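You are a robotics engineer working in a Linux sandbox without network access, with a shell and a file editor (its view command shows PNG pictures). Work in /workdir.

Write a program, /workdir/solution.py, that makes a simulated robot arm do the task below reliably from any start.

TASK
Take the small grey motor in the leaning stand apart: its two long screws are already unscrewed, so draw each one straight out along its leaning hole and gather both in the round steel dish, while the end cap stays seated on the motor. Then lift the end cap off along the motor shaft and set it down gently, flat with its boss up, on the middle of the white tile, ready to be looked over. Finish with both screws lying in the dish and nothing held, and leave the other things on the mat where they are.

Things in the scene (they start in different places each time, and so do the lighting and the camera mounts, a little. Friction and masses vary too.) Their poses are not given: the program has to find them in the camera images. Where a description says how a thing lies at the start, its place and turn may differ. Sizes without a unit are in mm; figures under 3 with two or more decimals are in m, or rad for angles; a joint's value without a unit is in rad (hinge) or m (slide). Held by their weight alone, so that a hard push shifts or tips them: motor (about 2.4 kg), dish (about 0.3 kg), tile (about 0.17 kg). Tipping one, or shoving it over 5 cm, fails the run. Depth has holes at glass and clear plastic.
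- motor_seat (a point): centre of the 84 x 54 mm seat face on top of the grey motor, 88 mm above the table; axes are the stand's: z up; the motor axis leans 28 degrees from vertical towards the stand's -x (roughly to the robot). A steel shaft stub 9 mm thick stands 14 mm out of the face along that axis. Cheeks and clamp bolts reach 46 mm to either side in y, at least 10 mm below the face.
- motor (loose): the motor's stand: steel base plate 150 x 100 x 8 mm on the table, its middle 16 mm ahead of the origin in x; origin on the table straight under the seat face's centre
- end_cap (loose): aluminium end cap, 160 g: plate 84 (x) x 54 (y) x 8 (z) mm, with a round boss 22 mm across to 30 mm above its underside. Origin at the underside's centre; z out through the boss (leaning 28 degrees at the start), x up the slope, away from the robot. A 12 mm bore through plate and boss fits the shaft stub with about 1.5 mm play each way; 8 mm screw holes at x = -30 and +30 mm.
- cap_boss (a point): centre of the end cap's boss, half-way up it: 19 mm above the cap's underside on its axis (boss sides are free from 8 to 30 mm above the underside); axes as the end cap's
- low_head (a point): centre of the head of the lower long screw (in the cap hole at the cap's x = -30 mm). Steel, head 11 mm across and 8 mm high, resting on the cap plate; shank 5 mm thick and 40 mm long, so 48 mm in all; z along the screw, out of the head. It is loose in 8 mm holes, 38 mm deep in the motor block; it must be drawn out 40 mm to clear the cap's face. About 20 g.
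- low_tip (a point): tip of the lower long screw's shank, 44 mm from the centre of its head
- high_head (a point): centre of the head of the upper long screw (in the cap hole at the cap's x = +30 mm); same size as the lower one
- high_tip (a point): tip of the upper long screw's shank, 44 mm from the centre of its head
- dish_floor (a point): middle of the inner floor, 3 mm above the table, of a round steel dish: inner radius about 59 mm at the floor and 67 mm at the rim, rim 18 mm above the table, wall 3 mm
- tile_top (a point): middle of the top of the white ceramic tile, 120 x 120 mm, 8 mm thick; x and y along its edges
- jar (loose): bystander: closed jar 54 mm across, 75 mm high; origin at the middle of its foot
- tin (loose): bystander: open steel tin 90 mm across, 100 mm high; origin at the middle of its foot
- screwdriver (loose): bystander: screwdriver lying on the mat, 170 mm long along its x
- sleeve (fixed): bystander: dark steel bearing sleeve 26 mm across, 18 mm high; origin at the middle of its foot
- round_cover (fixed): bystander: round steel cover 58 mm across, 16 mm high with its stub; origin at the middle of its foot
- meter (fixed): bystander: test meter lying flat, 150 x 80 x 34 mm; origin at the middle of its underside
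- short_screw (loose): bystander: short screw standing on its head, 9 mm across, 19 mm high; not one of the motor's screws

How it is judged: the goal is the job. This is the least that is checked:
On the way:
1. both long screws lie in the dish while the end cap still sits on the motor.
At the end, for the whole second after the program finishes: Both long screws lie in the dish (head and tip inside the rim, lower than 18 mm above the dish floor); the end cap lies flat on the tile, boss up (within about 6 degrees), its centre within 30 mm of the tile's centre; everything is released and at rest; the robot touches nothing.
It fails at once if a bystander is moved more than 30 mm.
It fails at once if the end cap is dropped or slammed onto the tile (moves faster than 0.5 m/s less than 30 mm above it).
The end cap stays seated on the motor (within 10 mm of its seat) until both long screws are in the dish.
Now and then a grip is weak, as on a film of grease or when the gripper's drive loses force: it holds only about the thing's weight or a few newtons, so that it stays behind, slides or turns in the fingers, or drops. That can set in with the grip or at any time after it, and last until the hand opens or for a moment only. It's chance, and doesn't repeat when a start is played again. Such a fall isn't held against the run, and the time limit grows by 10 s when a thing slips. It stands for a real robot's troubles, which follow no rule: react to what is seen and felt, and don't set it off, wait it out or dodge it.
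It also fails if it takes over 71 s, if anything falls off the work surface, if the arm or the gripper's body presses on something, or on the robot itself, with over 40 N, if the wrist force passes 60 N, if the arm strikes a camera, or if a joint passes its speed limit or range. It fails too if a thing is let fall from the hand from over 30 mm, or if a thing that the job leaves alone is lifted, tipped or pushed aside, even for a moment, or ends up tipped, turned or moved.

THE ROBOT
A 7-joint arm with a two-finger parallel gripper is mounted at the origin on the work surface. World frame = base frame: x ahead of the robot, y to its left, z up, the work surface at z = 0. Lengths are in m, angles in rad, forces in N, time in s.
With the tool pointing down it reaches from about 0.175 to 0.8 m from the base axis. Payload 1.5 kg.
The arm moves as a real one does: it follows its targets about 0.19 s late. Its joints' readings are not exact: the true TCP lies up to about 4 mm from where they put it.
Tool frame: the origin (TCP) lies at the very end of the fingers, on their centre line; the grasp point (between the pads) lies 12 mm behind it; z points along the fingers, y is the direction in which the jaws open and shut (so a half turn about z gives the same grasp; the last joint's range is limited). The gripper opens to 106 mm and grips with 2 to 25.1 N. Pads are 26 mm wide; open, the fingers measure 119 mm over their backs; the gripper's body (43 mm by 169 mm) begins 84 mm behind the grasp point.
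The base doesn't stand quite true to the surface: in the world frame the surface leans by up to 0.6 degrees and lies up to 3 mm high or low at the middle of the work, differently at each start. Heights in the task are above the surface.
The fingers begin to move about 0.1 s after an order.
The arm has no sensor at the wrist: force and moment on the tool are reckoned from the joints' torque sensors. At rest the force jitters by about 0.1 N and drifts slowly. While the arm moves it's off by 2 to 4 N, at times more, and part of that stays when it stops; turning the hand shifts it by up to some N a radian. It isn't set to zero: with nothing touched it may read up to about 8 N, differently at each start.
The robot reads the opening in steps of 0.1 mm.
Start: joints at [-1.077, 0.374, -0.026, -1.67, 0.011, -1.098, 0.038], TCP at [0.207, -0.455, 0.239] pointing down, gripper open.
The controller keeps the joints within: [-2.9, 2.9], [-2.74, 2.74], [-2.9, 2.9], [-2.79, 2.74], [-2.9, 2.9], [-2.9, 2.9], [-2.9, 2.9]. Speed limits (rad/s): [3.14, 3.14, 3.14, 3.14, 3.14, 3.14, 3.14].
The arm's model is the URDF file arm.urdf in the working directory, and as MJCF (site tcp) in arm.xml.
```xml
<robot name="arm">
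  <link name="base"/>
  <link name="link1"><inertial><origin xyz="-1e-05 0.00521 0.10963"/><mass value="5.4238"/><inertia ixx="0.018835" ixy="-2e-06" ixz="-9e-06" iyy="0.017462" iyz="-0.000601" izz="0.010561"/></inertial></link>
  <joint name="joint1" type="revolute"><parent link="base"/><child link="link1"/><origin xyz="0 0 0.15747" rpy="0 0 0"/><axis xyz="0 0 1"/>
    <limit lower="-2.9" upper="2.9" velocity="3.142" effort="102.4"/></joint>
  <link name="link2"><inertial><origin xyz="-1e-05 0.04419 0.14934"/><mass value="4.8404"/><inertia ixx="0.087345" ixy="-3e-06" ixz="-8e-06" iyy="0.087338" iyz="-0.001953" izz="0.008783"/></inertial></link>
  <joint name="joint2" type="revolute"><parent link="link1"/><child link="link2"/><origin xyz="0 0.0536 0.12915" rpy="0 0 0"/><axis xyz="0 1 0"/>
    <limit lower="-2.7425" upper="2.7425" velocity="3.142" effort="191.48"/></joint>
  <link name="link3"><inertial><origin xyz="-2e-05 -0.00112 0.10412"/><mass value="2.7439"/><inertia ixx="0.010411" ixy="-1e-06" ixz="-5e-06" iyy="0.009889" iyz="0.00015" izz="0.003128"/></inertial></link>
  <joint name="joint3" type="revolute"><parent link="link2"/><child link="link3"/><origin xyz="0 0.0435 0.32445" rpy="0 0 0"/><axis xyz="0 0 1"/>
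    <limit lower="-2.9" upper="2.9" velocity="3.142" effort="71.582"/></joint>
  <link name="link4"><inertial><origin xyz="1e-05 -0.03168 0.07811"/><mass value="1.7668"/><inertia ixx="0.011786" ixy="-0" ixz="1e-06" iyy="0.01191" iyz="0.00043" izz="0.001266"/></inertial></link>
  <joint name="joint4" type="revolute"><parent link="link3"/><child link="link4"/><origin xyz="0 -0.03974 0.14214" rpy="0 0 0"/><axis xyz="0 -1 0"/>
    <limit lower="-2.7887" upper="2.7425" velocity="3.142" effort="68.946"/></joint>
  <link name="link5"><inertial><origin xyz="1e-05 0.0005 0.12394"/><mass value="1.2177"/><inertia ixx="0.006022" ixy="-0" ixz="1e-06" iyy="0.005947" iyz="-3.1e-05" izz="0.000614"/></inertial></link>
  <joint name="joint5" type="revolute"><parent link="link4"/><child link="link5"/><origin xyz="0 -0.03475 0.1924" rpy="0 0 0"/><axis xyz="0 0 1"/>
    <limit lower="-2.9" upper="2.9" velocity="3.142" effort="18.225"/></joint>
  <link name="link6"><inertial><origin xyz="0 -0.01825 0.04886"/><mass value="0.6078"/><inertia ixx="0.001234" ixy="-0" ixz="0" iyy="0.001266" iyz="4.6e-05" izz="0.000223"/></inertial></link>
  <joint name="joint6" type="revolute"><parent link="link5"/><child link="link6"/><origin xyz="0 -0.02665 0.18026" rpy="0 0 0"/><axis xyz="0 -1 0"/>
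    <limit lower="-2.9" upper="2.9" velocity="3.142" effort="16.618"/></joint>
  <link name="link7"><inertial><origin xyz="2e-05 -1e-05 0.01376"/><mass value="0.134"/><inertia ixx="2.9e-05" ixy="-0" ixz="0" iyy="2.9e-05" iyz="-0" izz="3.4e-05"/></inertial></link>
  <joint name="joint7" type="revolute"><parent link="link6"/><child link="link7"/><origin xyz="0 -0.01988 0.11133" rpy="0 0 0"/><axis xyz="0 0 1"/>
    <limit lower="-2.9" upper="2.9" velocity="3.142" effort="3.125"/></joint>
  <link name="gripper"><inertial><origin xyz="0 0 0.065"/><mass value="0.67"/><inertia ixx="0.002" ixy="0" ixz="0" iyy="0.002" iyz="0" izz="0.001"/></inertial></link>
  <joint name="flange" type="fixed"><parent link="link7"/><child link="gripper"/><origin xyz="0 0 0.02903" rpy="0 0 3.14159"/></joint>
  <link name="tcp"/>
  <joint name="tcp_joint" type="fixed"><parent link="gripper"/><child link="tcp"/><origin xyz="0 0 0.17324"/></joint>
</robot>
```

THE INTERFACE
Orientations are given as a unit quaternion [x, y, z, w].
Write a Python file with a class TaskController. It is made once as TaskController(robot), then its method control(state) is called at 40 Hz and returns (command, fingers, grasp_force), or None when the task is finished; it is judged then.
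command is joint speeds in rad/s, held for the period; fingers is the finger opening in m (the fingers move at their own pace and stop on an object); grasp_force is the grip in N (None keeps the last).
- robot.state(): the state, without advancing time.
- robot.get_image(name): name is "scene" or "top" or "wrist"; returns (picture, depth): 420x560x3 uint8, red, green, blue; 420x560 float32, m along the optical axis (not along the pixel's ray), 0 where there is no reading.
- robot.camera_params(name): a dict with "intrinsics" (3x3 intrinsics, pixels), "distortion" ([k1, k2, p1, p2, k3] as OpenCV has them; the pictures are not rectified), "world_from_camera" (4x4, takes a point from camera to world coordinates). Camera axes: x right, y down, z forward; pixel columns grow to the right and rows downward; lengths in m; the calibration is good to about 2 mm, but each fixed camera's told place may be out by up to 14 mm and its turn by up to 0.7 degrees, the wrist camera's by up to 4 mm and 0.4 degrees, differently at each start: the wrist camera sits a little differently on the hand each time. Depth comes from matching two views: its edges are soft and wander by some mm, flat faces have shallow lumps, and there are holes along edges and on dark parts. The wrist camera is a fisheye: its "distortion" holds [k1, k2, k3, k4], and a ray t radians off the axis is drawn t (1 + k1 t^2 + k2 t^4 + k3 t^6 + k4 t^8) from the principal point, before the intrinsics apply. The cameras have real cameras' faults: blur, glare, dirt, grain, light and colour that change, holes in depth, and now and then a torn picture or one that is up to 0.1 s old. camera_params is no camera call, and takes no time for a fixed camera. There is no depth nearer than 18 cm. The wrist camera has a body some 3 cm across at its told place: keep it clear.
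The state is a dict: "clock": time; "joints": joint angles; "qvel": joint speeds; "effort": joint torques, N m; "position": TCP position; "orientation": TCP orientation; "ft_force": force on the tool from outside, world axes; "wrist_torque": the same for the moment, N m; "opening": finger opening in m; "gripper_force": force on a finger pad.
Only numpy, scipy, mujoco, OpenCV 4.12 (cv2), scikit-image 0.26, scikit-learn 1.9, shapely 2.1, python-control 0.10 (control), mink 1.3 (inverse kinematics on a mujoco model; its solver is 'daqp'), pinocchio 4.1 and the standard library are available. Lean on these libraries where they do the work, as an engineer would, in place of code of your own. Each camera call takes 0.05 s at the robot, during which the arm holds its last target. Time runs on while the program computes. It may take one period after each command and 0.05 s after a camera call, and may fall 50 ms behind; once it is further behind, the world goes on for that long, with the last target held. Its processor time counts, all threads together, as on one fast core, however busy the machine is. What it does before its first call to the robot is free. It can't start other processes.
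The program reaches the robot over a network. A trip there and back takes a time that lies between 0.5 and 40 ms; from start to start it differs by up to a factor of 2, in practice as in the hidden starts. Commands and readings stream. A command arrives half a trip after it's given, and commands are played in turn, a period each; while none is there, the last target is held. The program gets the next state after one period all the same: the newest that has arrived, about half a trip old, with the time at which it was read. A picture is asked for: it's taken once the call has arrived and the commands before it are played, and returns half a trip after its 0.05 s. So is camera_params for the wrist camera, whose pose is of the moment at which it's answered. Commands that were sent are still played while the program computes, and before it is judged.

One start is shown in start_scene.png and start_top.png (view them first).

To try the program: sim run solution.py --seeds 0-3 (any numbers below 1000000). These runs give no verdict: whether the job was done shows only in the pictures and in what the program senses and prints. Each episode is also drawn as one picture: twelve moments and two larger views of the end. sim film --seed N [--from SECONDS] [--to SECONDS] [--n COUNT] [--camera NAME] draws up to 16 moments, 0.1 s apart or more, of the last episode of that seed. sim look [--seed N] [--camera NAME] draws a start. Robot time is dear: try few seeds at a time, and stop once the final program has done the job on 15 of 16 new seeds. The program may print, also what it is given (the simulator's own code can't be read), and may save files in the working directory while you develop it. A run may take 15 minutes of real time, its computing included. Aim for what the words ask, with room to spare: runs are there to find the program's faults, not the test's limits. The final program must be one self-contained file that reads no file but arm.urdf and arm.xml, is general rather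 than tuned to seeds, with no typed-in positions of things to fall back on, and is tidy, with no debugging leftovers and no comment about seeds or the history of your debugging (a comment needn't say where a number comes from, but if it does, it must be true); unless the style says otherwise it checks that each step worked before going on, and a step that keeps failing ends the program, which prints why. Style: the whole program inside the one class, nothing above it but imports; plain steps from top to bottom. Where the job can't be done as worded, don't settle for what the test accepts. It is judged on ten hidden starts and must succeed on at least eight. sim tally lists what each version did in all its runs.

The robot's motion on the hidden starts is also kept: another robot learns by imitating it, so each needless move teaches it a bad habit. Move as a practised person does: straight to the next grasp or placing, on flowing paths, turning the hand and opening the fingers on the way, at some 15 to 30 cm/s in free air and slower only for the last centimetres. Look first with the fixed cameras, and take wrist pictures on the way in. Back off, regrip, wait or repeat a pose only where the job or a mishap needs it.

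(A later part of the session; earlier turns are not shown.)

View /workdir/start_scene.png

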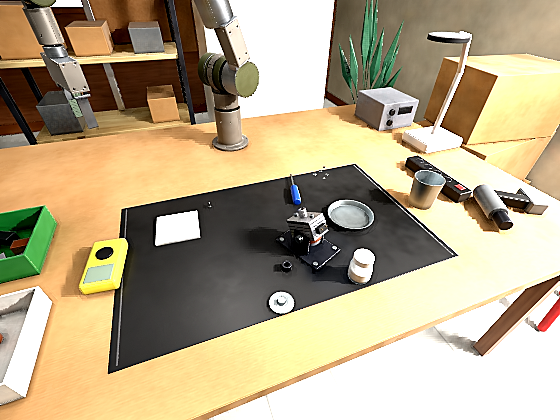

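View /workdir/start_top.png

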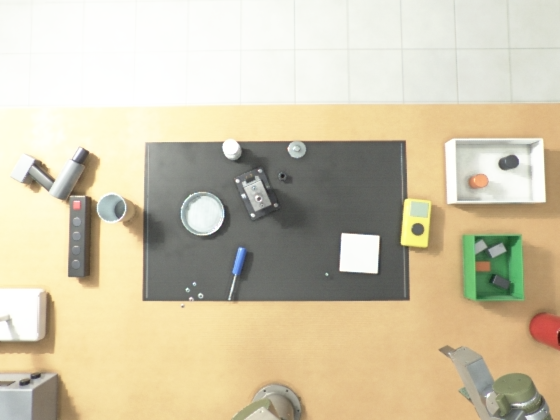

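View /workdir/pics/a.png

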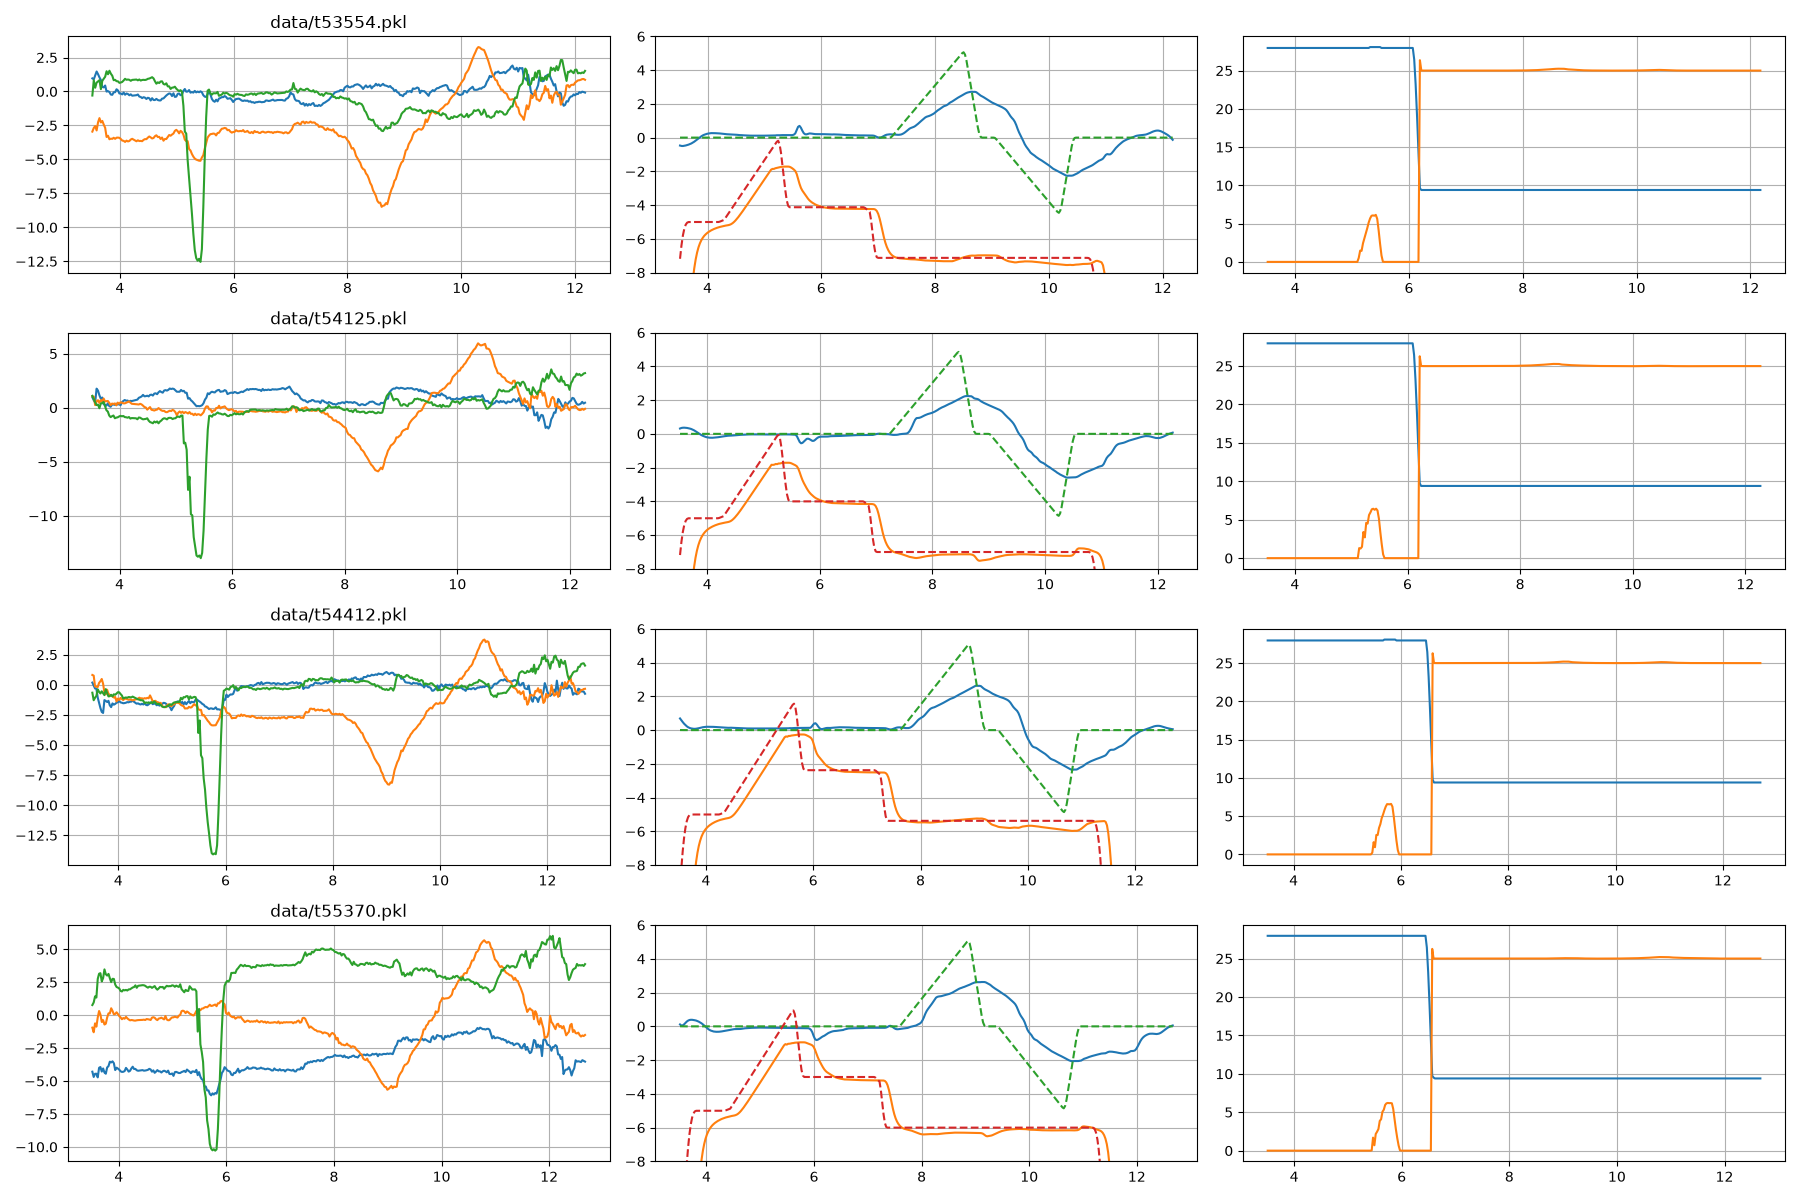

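```bash
cd /workdir; cat > solution.py <<'E'
import cv2
import mink
import mujoco
import numpy as np
from scipy.optimize import least_squares
from scipy.spatial.transform import Rotation


class TaskController:
    """Draws the motor's two screws into the dish, then sets its end cap on the tile.

    The steps are generators: each `yield` lets one control period pass.
    A pose is (x, y, z, yaw, tilt, roll) of the hand, or of a face that the hand would point at;
    with all three angles zero the hand points straight down, and tilt swings its tip forward.
    """

    DT = 0.025
    START_JOINTS = np.array([-1.077, 0.374, -0.026, -1.67, 0.011, -1.098, 0.038])
    FAST = 0.27                     # m/s in free air
    LEAN = np.radians(28)           # of the motor's axis
    LAY_TILT = np.radians(58)       # of the hand when it lays a screw down
    PLATE_HEIGHT = 0.088 + 0.008 * np.cos(LEAN)   # middle of the seated cap's plate, above the table
    GAP = 0.0015                    # between the fingertips and the face under a grasp
    TRIES = 4

    def __init__(self, robot):
        cv2.setNumThreads(1)
        model = mujoco.MjModel.from_xml_path("arm.xml")
        self.arm = mink.Configuration(model, self.START_JOINTS)
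        self.hand_task = mink.FrameTask("tcp", "site", position_cost=1.0, orientation_cost=0.3)
        # The wrist is nearly straight at the motor, so the elbow rather than joint 5 leans the hand sideways.
        self.elbow_task = mink.PostureTask(model, cost=[0, 0, 1e-3, 0, 2e-3, 0, 0], gain=0.2)
        self.elbow_task.set_target(np.zeros(7))
        self.limits = [mink.ConfigurationLimit(model, min_distance_from_limits=0.05),
                       mink.VelocityLimit(model, {f"joint{i}": 2.4 for i in range(1, 8)})]
        self.goal = self.pose_of(self.arm.get_transform_frame_to_world("tcp", "site").as_matrix())
        self.sent = self.goal.copy()
        self.moves = []
        self.track = []
        self.fingers, self.grip = 0.106, 25.0
        self.robot = robot
        self.steps = self.job()

    def control(self, state):
        self.sense(state)
        try:
            next(self.steps)
        except StopIteration:
            return None
        except RuntimeError as why:
            print(f"Stopped at {state['clock']:.1f} s: {why}")
            return None
        return self.follow(), self.fingers, self.grip

    def job(self):
        self.calibrate_cameras()
        self.survey()
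        yield from self.approach_motor()
        for hole, side in ((-0.031, 1), (0.031, -1)):
            head = self.offset(self.plate, hole)
            self.fingers = 0.028
            if hole > 0:
                yield from self.move(self.offset(head, up=0.06), self.FAST)
                self.look("top"); self.look("wrist")
            ok = yield from self.grasp(head, 0.011)
            print("screw", ok, self.state["opening"], self.state["clock"])
            yield from self.move(self.offset(head, up=0.075), 0.11)
            yaw = np.arctan2(self.dish[1], self.dish[0])
            spot = self.offset(np.r_[self.dish, yaw, 0, 0], -0.015, side * 0.016, 0.0275) + [0, 0, 0, 0, self.LAY_TILT, 0]
            yield from self.move(spot + [0, 0, 0.085, 0, 0, 0], self.FAST, 0.4)
            yield from self.move(spot + [0, 0, 0.015, 0, 0, 0], 0.18)
            yield from self.move(spot, 0.06)
            yield from self.arrive()
            print("at dish", self.state["opening"], self.state["clock"])
            self.look("wrist")
            self.fingers = 0.028 if hole < 0 else 0.04
            yield from self.wait(0.3)
            yield from self.move(spot + [0, 0, 0.085, 0, 0, 0], 0.22)
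            nxt = self.offset(self.plate, 0.031 if hole < 0 else 0, up=0.06)
            self.start_move(nxt, 1.3, 0.4)
            for _ in range(4):
                yield from self.wait(0.25)
                self.look("wrist")
            yield from self.wait(0.3)
        self.look("top")
        ok = yield from self.grasp(self.plate, 0.022)
        print("cap", ok, self.state["opening"], self.state["clock"])
        yield from self.move(self.offset(self.plate, up=0.05), 0.1)
        spot = np.r_[self.tile + [0, 0, 0.008 + self.GAP], self.plate[3], 0, 0]
        yield from self.move(self.offset(spot, up=0.09), self.FAST, 0.4)
        yield from self.move(self.offset(spot, up=0.028), 0.18)
        self.look("wrist")
        yield from self.move(self.offset(spot, up=0.007), 0.04)
        yield from self.wait(0.1)
        rest = self.state["ft_force"][2]
        touched = yield from self.until(lambda: self.state["ft_force"][2] - rest > 5, self.move(self.offset(spot, up=-0.012), 0.012, 0.2))
        print("touch", touched, (self.hand - spot)[:3] * 1000, self.state["clock"])
        yield from self.move(self.hand, 0.1, 0.05)
        self.fingers = 0.045
        yield from self.wait(0.3)
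        yield from self.move(self.offset(spot, up=0.08), 0.2)
        yield from self.arrive()
        self.look("wrist")

    def approach_motor(self):
        guess = self.plate
        self.fingers = 0.028
        yield from self.move(self.offset(guess, -0.031, up=0.125), self.FAST, 0.5)
        self.start_move(self.offset(guess, -0.031, up=0.03), 0.95, 0.5)
        yield from self.wait(0.25)
        fits = []
        for _ in range(3):
            yield from self.wait(0.2)
            view = self.look("wrist")
            start = self.plate if fits else self.search_cap(view, self.plate)[1]
            plate, share = self.fit_cap(view, start)
            fits.append(plate)
            print(share, plate * [1e3, 1e3, 1e3, 57.3, 1, 1])
            self.plate = self.offset(np.median(fits, axis=0), up=0.0013)
            self.start_move(self.offset(self.plate, -0.031, up=0.03), 0.15)
        self.dish += (self.plate - guess)[:3]
        self.tile += (self.plate - guess)[:3]

    def grasp(self, face, width):
        def descend():
            yield from self.move(self.offset(face, up=0.018), 0.15)
            yield from self.move(self.offset(face, up=self.GAP), 0.05, 0.25)
            yield from self.arrive()
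        if (yield from self.until(lambda: self.state["gripper_force"] > 1, descend())):
            print("touched", self.state["clock"])
            yield from self.move(self.offset(self.hand, up=self.GAP), 0.1, 0.05)
        self.fingers = 0.0
        yield from self.wait(0.15)
        yield from self.until(lambda: self.state["gripper_force"] > 15 or self.state["opening"] < 0.002, self.wait(0.5))
        return abs(self.state["opening"] - width) < 0.004

    # ---------------------------------------------------------------- motion

    def sense(self, state):
        self.state = state
        hand = np.eye(4)
        hand[:3, :3], hand[:3, 3] = Rotation.from_quat(state["orientation"]).as_matrix(), state["position"]
        self.hand = self.pose_of(hand)
        self.track = self.track[-15:] + [np.r_[state["clock"], self.hand]]

    @staticmethod
    def frame(pose):
        matrix = np.eye(4)
        matrix[:3, :3] = Rotation.from_euler("ZYX", [pose[3], -pose[4], np.pi + pose[5]]).as_matrix()
        matrix[:3, 3] = pose[:3]
        return matrix

    @staticmethod
    def pose_of(matrix):
        yaw, pitch, roll = Rotation.from_matrix(matrix[:3, :3]).as_euler("ZYX")
        return np.r_[matrix[:3, 3], yaw, -pitch, roll % (2 * np.pi) - np.pi]

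    def offset(self, pose, x=0.0, y=0.0, up=0.0):
        """The pose shifted along its own axes; `up` is backwards along the fingers."""
        return np.r_[self.frame(pose)[:3] @ [x, y, -up, 1], pose[3:]]

    def start_move(self, pose, seconds, ramp=0.3):
        """Adds a straight move to those under way; overlapping moves blend into one path."""
        self.moves.append([0.0, seconds, ramp, pose - self.goal])
        self.goal = np.array(pose)

    def move(self, pose, speed, ramp=0.3):
        """Returns as the move begins to slow down, so that the next one flows out of it."""
        step = pose - self.goal
        seconds = max(np.linalg.norm(step[:3]) / speed, np.linalg.norm(step[3:]) / 0.7, self.DT)
        self.start_move(pose, seconds, ramp)
        yield from self.wait(seconds)

    def wait(self, seconds):
        for _ in range(round(seconds / self.DT)):
            yield

    def arrive(self):
        while self.moves:
            yield
        yield from self.until(lambda: np.linalg.norm((self.hand - self.goal)[:3]) < 0.002, self.wait(0.4))

    def until(self, event, steps):
        """Runs the steps, but drops them and their moves if the event comes first. Tells if it came."""
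        for _ in steps:
            if event():
                self.moves, self.goal = [], self.sent.copy()
                return True
            yield
        return False

    def follow(self):
        """Advances the moves by one period and gives the joint speeds that follow them."""
        def run_up(t, ramp):
            u = min(max(t, 0), ramp)
            return u / 2 - ramp / (2 * np.pi) * np.sin(np.pi * u / ramp) + max(t - ramp, 0)

        self.sent = self.goal.copy()
        for move in self.moves:
            move[0] += self.DT
            t, seconds, ramp, step = move
            self.sent -= step * (1 - (run_up(t, ramp) - run_up(t - seconds, ramp)) / seconds)
        self.moves = [move for move in self.moves if move[0] < move[1] + move[2]]
        self.hand_task.set_target(mink.SE3.from_matrix(self.frame(self.sent)))
        speeds = mink.solve_ik(self.arm, [self.hand_task, self.elbow_task], self.DT, "daqp",
                               damping=1e-7, limits=self.limits)
        self.arm.integrate_inplace(speeds, self.DT)
        return speeds

    # ---------------------------------------------------------------- seeing

    def calibrate_cameras(self):
        self.cameras = {name: self.robot.camera_params(name) for name in ("top", "wrist")}
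        self.sense(self.robot.state())
        self.mount = np.linalg.inv(self.frame(self.hand)) @ self.cameras["wrist"]["world_from_camera"]
        view = dict(self.look("wrist"), world_from_camera=self.mount)
        half = self.state["opening"] * 500
        outline = (([9, half, -0.7], [-10, half, -0.7]), ([-13, half, -5], [-13, half, -48]),
                   ([12, half + 7.9, -36], [12, half + 6.6, -5]))
        edges = np.concatenate([self.edge(*np.multiply(ends[::side], [1, side, 1]), 10)
                                for side in (-1, 1) for ends in outline])
        warmth = cv2.GaussianBlur(view["picture"].astype(np.float32) @ np.float32([1, 0, -1]), (0, 0), 0.8)
        shift, share = self.fit_edges(view, warmth, edges, lambda shift, points: points + shift, (7, 4, 2, 2))
        print("fingers", shift * 1000, share)
        self.mount[:3, 3] -= shift

    def look(self, name):
        picture, depth = self.robot.get_image(name)
        self.sense(self.robot.state())
        view = dict(self.cameras[name], picture=picture, depth=depth)
        if name == "wrist":
            clock, *poses = np.transpose(self.track)
            view["hand"] = np.array([np.interp(clock[-1] - 0.05, clock, values) for values in poses])
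            view["world_from_camera"] = self.frame(view["hand"]) @ self.mount
        return view

    def survey(self):
        view = self.look("top")
        step, size = 0.003, (0.27, 0.48)
        table = self.level(view, np.array([0.55, 0, 0, 0, 0, 0]), *size)
        picture, points = self.rectify(view, self.offset(table, up=0.012), *size, step)
        points[..., 2] += 0.012
        place = lambda column, row: np.array([column * step - size[0], row * step - size[1]])

        height = np.clip(np.nan_to_num(points[..., 2]), 0, 0.025).astype(np.float32)
        y, x = np.mgrid[-28:29, -28:29] * step
        ring = np.exp(-((np.hypot(x, y) - 0.067) / 0.005) ** 2).astype(np.float32)
        _, dish_score, _, dish = cv2.minMaxLoc(cv2.matchTemplate(height, ring, cv2.TM_CCOEFF_NORMED))
        scores = []
        for turn in np.radians(np.arange(0, 90, 10)):
            reach = np.maximum(abs(x * np.cos(turn) + y * np.sin(turn)), abs(y * np.cos(turn) - x * np.sin(turn)))
            square = np.clip((0.06 - reach) / step + 0.5, 0, 1).astype(np.float32)
            scores.append(sum(cv2.matchTemplate(layer, square, cv2.TM_CCOEFF_NORMED)
                              for layer in (picture.min(axis=2), height)))
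        _, tile_score, _, tile = cv2.minMaxLoc(cv2.circle(np.max(scores, axis=0), dish, 35, 0, -1))

        points = points[points[..., 2] > 0.06]
        tall = points[(points[:, 2] > 0.08) & (points[:, 2] < 0.135)]
        cover = np.histogram2d(tall[:, 1], tall[:, 0], [np.arange(-half, half, step) for half in size[::-1]])[0] > 0
        middle = place(*cv2.minMaxLoc(cv2.GaussianBlur(cover.astype(np.float32), (0, 0), 7))[3])
        near = points[np.linalg.norm(points[:, :2] - middle, axis=1) < 0.08] - [*middle, self.PLATE_HEIGHT]
        votes = []
        for yaw in np.radians(np.arange(-48, 49, 3)):
            axes = np.array([[np.cos(yaw), -np.sin(yaw)], [np.sin(yaw), np.cos(yaw)]])
            along, across = axes @ near[:, :2].T
            for shift in np.arange(-0.033, 0.01, step):
                on = (abs(along - shift) < 0.037) & (abs(near[:, 2] - (along - shift) * np.tan(self.LEAN)) < 0.005)
                counts = np.convolve(np.histogram(across[on], 30, (-0.045, 0.045))[0], np.ones(18), "valid")
                votes.append((counts.max(), yaw, *(middle + [shift, (counts.argmax() - 6) * step] @ axes)))
        count, yaw, *motor = max(votes)
        print("survey", dish_score, tile_score, count)
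        self.plate = np.r_[self.offset(table, *motor)[:2], self.PLATE_HEIGHT, yaw + table[3], self.LEAN, 0]
        self.dish = np.r_[self.offset(table, *place(*np.add(dish, 28)))[:2], 0.003]
        self.tile = np.r_[self.offset(table, *place(*np.add(tile, 28)))[:2], 0.008]

    def level(self, view, pose, half_x, half_y):
        """The pose raised and leant onto the table, as this view shows it."""
        points = self.rectify(view, pose, half_x, half_y, 0.008)[1]
        points = points[abs(points[..., 2]) < 0.04]
        terms, up = np.c_[points[:, :2], np.ones(len(points))], points[:, 2]
        plane = np.array([0, 0, np.median(up)])
        for margin in (0.012, 0.006, 0.004, 0.003):
            on = abs(terms @ plane - up) < margin
            plane = np.linalg.lstsq(terms[on], up[on], rcond=None)[0]
        return self.offset(pose, up=plane[2]) + [0, 0, 0, 0, plane[0], -plane[1]]

    def project(self, view, points):
        camera = np.linalg.inv(view["world_from_camera"])
        local = points @ camera[:3, :3].T + camera[:3, 3]
        return cv2.fisheye.projectPoints(local[None], np.zeros(3), np.zeros(3),
                                         view["intrinsics"], view["distortion"])[0][0]

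    def rectify(self, view, pose, half_x, half_y, step):
        """The picture and the seen points (x, y, up in the pose; NaN in holes) on a grid in the pose's plane."""
        nx, ny = round(half_x / step), round(half_y / step)
        plane = np.linalg.inv(view["world_from_camera"]) @ self.frame(pose)
        to_camera = plane[:3, [0, 1, 3]] @ [[step, 0, -nx * step], [0, step, -ny * step], [0, 0, 1]]
        lens = cv2.fisheye if len(view["distortion"]) == 4 else cv2
        maps = lens.initUndistortRectifyMap(view["intrinsics"], view["distortion"], np.linalg.inv(to_camera),
                                            np.eye(3), (2 * nx + 1, 2 * ny + 1), cv2.CV_32FC1)
        picture = cv2.remap(view["picture"], *maps, cv2.INTER_LINEAR).astype(np.float32)
        depth = cv2.remap(view["depth"], *maps, cv2.INTER_NEAREST)
        y, x = np.mgrid[-ny:ny + 1, -nx:nx + 1] * step
        share = np.where(depth > 0, depth, np.nan) / (plane[2, 0] * x + plane[2, 1] * y + plane[2, 3])
        eye = np.linalg.inv(plane)[:3, 3] * [1, 1, -1]
        return picture, eye + share[..., None] * (np.dstack([x, y, 0 * x]) - eye)

    @staticmethod
    def edge(start, end, count):
        """Pairs of close points along a model edge whose ends are given in mm."""
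        points = np.linspace(start, end, count) / 1000
        return np.stack([points, points + (points[1] - points[0]) / 10], axis=1)

    def fit_edges(self, view, grey, edges, place, reaches):
        """Fits the three numbers with which `place` lays model edges (bright side on their right) on a
        wrist picture. Also gives the share of the edges' points that agree."""
        numbers = np.zeros(3)
        for reach in reaches:
            pixels, ahead = (self.project(view, place(numbers, edges[:, i])) for i in (0, 1))
            normal = (ahead - pixels)[:, ::-1] * [-1, 1] / np.linalg.norm(ahead - pixels, axis=1, keepdims=True)
            shifts = np.arange(-reach - 0.5, reach + 0.6, 0.25)
            lines = (pixels[:, None] + shifts[:, None] * normal[:, None]).astype(np.float32)
            values = cv2.remap(grey, lines, None, cv2.INTER_CUBIC)
            found = pixels + normal * shifts[2 + np.argmax(values[:, 4:] - values[:, :-4], axis=1), None]
            fit = least_squares(lambda n: np.sum((self.project(view, place(n, edges[:, 0])) - found) * normal, axis=1),
                                numbers, loss="cauchy", f_scale=0.5, x_scale=1e-3, max_nfev=6)
            numbers = fit.x
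        return numbers, np.mean(abs(fit.fun) < 1.0)

    def face_level(self, view, face, half_x, half_y):
        """How far up from the pose the main flat face near it lies; 0 if depth shows none."""
        up = self.rectify(view, face, half_x, half_y, 0.002)[1][..., 2]
        up = up[abs(up) < 0.025]
        if up.size < 60:
            return 0.0
        counts, levels = np.histogram(up, 50, (-0.025, 0.025))
        commonest = levels[np.convolve(counts, np.ones(3), "same").argmax()] + 0.0005
        return np.median(up[abs(up - commonest) < 0.003])

    def search_cap(self, view, plate):
        plate = self.offset(plate, up=self.face_level(view, plate, 0.05, 0.04))
        best = []
        step = .0015
        for turn in np.radians(np.arange(-12, 13, 3)):
            pose = plate + [0, 0, 0, turn, 0, 0]
            picture, points = self.rectify(view, pose, 0.084, 0.069, step)
            grey = cv2.GaussianBlur(np.sqrt(picture.mean(axis=2)), (0, 0), 1.0)
            gy, gx = np.tanh(np.array(np.gradient(grey)) / 0.3)
            gy = cv2.blur(gy, (53, 1)); gx = cv2.blur(gx, (1, 33))
            flat = cv2.blur(np.where(np.isnan(points[...,2]),0,np.where(np.abs(points[...,2])<.004,1,-1)).astype(np.float32),(57,37))
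            score = gy[:-36, 28:-28] - gy[36:, 28:-28] + .6*(gx[18:-18, :-56] - gx[18:-18, 56:]) + flat[18:-18,28:-28]
            _, top, _, at = cv2.minMaxLoc(score)
            best.append((top, self.offset(pose, *(np.array(at) - 28) * step)))
        return max(best, key=lambda b: b[0])

    def fit_cap(self, view, plate):
        corners = np.array([[42, 27, 0], [-42, 27, 0], [-42, -27, 0], [42, -27, 0]])
        edges = np.concatenate([self.edge(0.93 * a + 0.07 * b, 0.07 * a + 0.93 * b, count)
                                for a, b, count in zip(corners, np.roll(corners, -1, axis=0), (24, 12, 24, 12))])
        grey = cv2.GaussianBlur(view["picture"].astype(np.float32).mean(axis=2), (0, 0), 0.7)
        tips = self.project(view, self.offset(view["hand"], 0.013)[None, :3])[0, 1]

        def moved(numbers):
            return self.offset(plate, *numbers[:2]) + [0, 0, 0, numbers[2] / 0.04, 0, 0]

        def place(numbers, points):
            frame = self.frame(moved(numbers))
            return points @ frame[:3, :3].T + frame[:3, 3]

        for reaches in ((4, 2), (2,)):
            plate = self.offset(plate, up=self.face_level(view, plate, 0.04, 0.025))
            clear = self.project(view, place(np.zeros(3), edges[:, 0]))[:, 1] < tips - 4
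            numbers, share = self.fit_edges(view, grey, edges[clear], place, reaches)
            plate = moved(numbers)
        return plate, share
E
cat > dev/wrap.py <<'E'

import pickle,os
np.set_printoptions(precision=2,suppress=True,linewidth=200)
Base=TaskController
class TaskController(Base):
    def __init__(s,r):
        s.log=[];s.pics=[];super().__init__(r)
    def look(s,n):
        v=super().look(n);s.pics.append(dict(v,n=n,t=s.state['clock'],own={k:np.copy(getattr(s,k)) for k in('plate','dish','tile','mount') if hasattr(s,k)}));return v
    def save(s):
        key=round(abs(s.cameras['top']['world_from_camera'][0,3])*1e5);print('key',key)
        pickle.dump((s.log,s.pics),open('/workdir/data/%s%d.pkl'%(TAG,key),'wb'))
    def control(s,st):
        try: out=super().control(st)
        except Exception: s.save();raise
        if out is not None: out=s.meddle(out)
        s.log.append(dict(st,cmd=s.sent.copy(),q=s.arm.q.copy(),fing=s.fingers,grip=s.grip))
        if out is None: s.save()
        return out
    def meddle(s,out): return out
E
cat > dev/go.sh <<'E'
#!/bin/bash
# usage: go.sh tag seeds [extra.py]
cd /workdir; (cat solution.py; echo "TAG='$1'"; cat dev/wrap.py $3) > dev/run_$1.py; sim run dev/run_$1.py --seeds $2
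E
chmod +x dev/go.sh; dev/go.sh n 0-3
```

```text
seed 0: ran (22.33 s, 0.07 s of it while the program computed)
  peaks (forces smoothed over 0.04 s; joint_speed as a share of its limit): {'wrist_N': 3.67, 'joint_speed': 0.64}
  printed:
    fingers [-1.28  1.55 -1.72] 0.9833333333333333
    survey 0.6926599740982056 1.6130926609039307 334.0
    0.6111111111111112 [623.09 -41.69  94.92 -27.     0.49   0.  ]
    0.8888888888888888 [619.51 -46.25  94.34 -27.75   0.49   0.  ]
    0.8888888888888888 [619.79 -46.54  94.45 -27.43   0.49   0.  ]
    screw True 0.009744 4.275
    at dish 0.009396 6.875
    screw True 0.009628 10.4417
    at dish 0.00928 12.9917
    cap True 0.020996 16.5
    touch True [ 0.34 -0.07  3.42] 19.7583
    key 55370
seed 1: ran (22.55 s, 0.07 s of it while the program computed)
  peaks (forces smoothed over 0.04 s; joint_speed as a share of its limit): {'wrist_N': 2.95, 'joint_speed': 0.39}
  printed:
    fingers [-0.55 -2.3  -1.22] 1.0
    survey 0.6301659345626831 1.6427470445632935 308.0
    0.8055555555555556 [596.84 -25.41  91.63  14.     0.49   0.  ]
    0.9166666666666666 [596.29 -25.81  90.53  14.06   0.49   0.  ]
    0.8888888888888888 [599.86 -28.52  85.2   15.04   0.49   0.  ]
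    screw True 0.00986 4.1833
    at dish 0.009628 6.9833
    screw True 0.009744 10.55
    at dish 0.009512 13.475
    cap True 0.020996 16.9917
    touch True [ 0.22 -0.09  2.43] 19.975
    key 53554
seed 2: ran (22.31 s, 0.14 s of it while the program computed)
  peaks (forces smoothed over 0.04 s; joint_speed as a share of its limit): {'wrist_N': 9.29, 'joint_speed': 0.51}
  printed:
    fingers [-2.04  0.92  0.24] 0.9833333333333333
    survey 0.6495466232299805 1.6605217456817627 298.0
    0.875 [570.96 -49.68  90.52 -19.36   0.49   0.  ]
    0.9117647058823529 [570.82 -49.77  90.6  -19.66   0.49   0.  ]
    0.8461538461538461 [570.84 -50.04  90.1  -19.58   0.49   0.  ]
    screw True 0.009744 4.2083
    at dish 0.009396 6.9083
    screw True 0.009744 10.4667
    at dish 0.009396 13.0667
    cap True 0.020996 16.5833
    touch True [0.56 0.01 3.62] 19.6833
    key 54125
seed 3: ran (22.89 s, 0.06 s of it while the program computed)
  peaks (forces smoothed over 0.04 s; joint_speed as a share of its limit): {'wrist_N': 4.78, 'joint_speed': 0.31}
  printed:
    fingers [ 1.08  0.4  -1.79] 1.0
    survey 0.6597239971160889 1.6540555953979492 331.0
    0.8333333333333334 [630.45 -11.01  89.6    9.02   0.49   0.  ]
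    0.9861111111111112 [632.62  -9.6   91.02   8.69   0.49   0.  ]
    0.8611111111111112 [630.91 -10.84  90.02   8.61   0.49   0.  ]
    screw True 0.009628 4.225
    at dish 0.009164 7.05
    screw True 0.009628 10.625
    at dish 0.00928 13.575
    cap True 0.020996 17.0917
    touch True [ 0.34 -0.42  0.55] 20.3167
    key 54412
seed 0 drawn, picture: /workdir/pics/film_32_0.png
seed 1 drawn, picture: /workdir/pics/film_32_1.png
seed 2 drawn, picture: /workdir/pics/film_32_2.png
seed 3 drawn, picture: /workdir/pics/film_32_3.png
4 run
```

View /workdir/pics/film_32_0.png

```bash
cd /workdir; cat > dev/v10.py <<'E'
import sys;sys.path.insert(0,'.')
from solution import *
import pickle,glob
c=TaskController(None);rows=[]
for f in sorted(glob.glob('data/n*.pkl')):
    log,pics=pickle.load(open(f,'rb'));own=pics[-1]['own'];a=[];b=[]
    for p in pics[5:19]:
        if p['n']=='wrist' and np.linalg.norm(p['hand'][:2]-own['dish'][:2])<.03 and p['hand'][2]<.05 and len(a): continue
        im,P=c.rectify(p,np.r_[own['dish'],0,0,0],.078,.078,.001)
        h=cv2.applyColorMap(np.clip((np.nan_to_num(P[...,2])+.008)/.025*255,0,255).astype(np.uint8),cv2.COLORMAP_TURBO);h[np.isnan(P[...,2])]=0
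        a.append(im.astype(np.uint8)[...,::-1]);b.append(h)
    rows+=[np.hstack(a[:12]),np.hstack(b[:12])]
cv2.imwrite('pics/a.png',np.vstack(rows))
E
python dev/v10.py
```

View /workdir/pics/a.png

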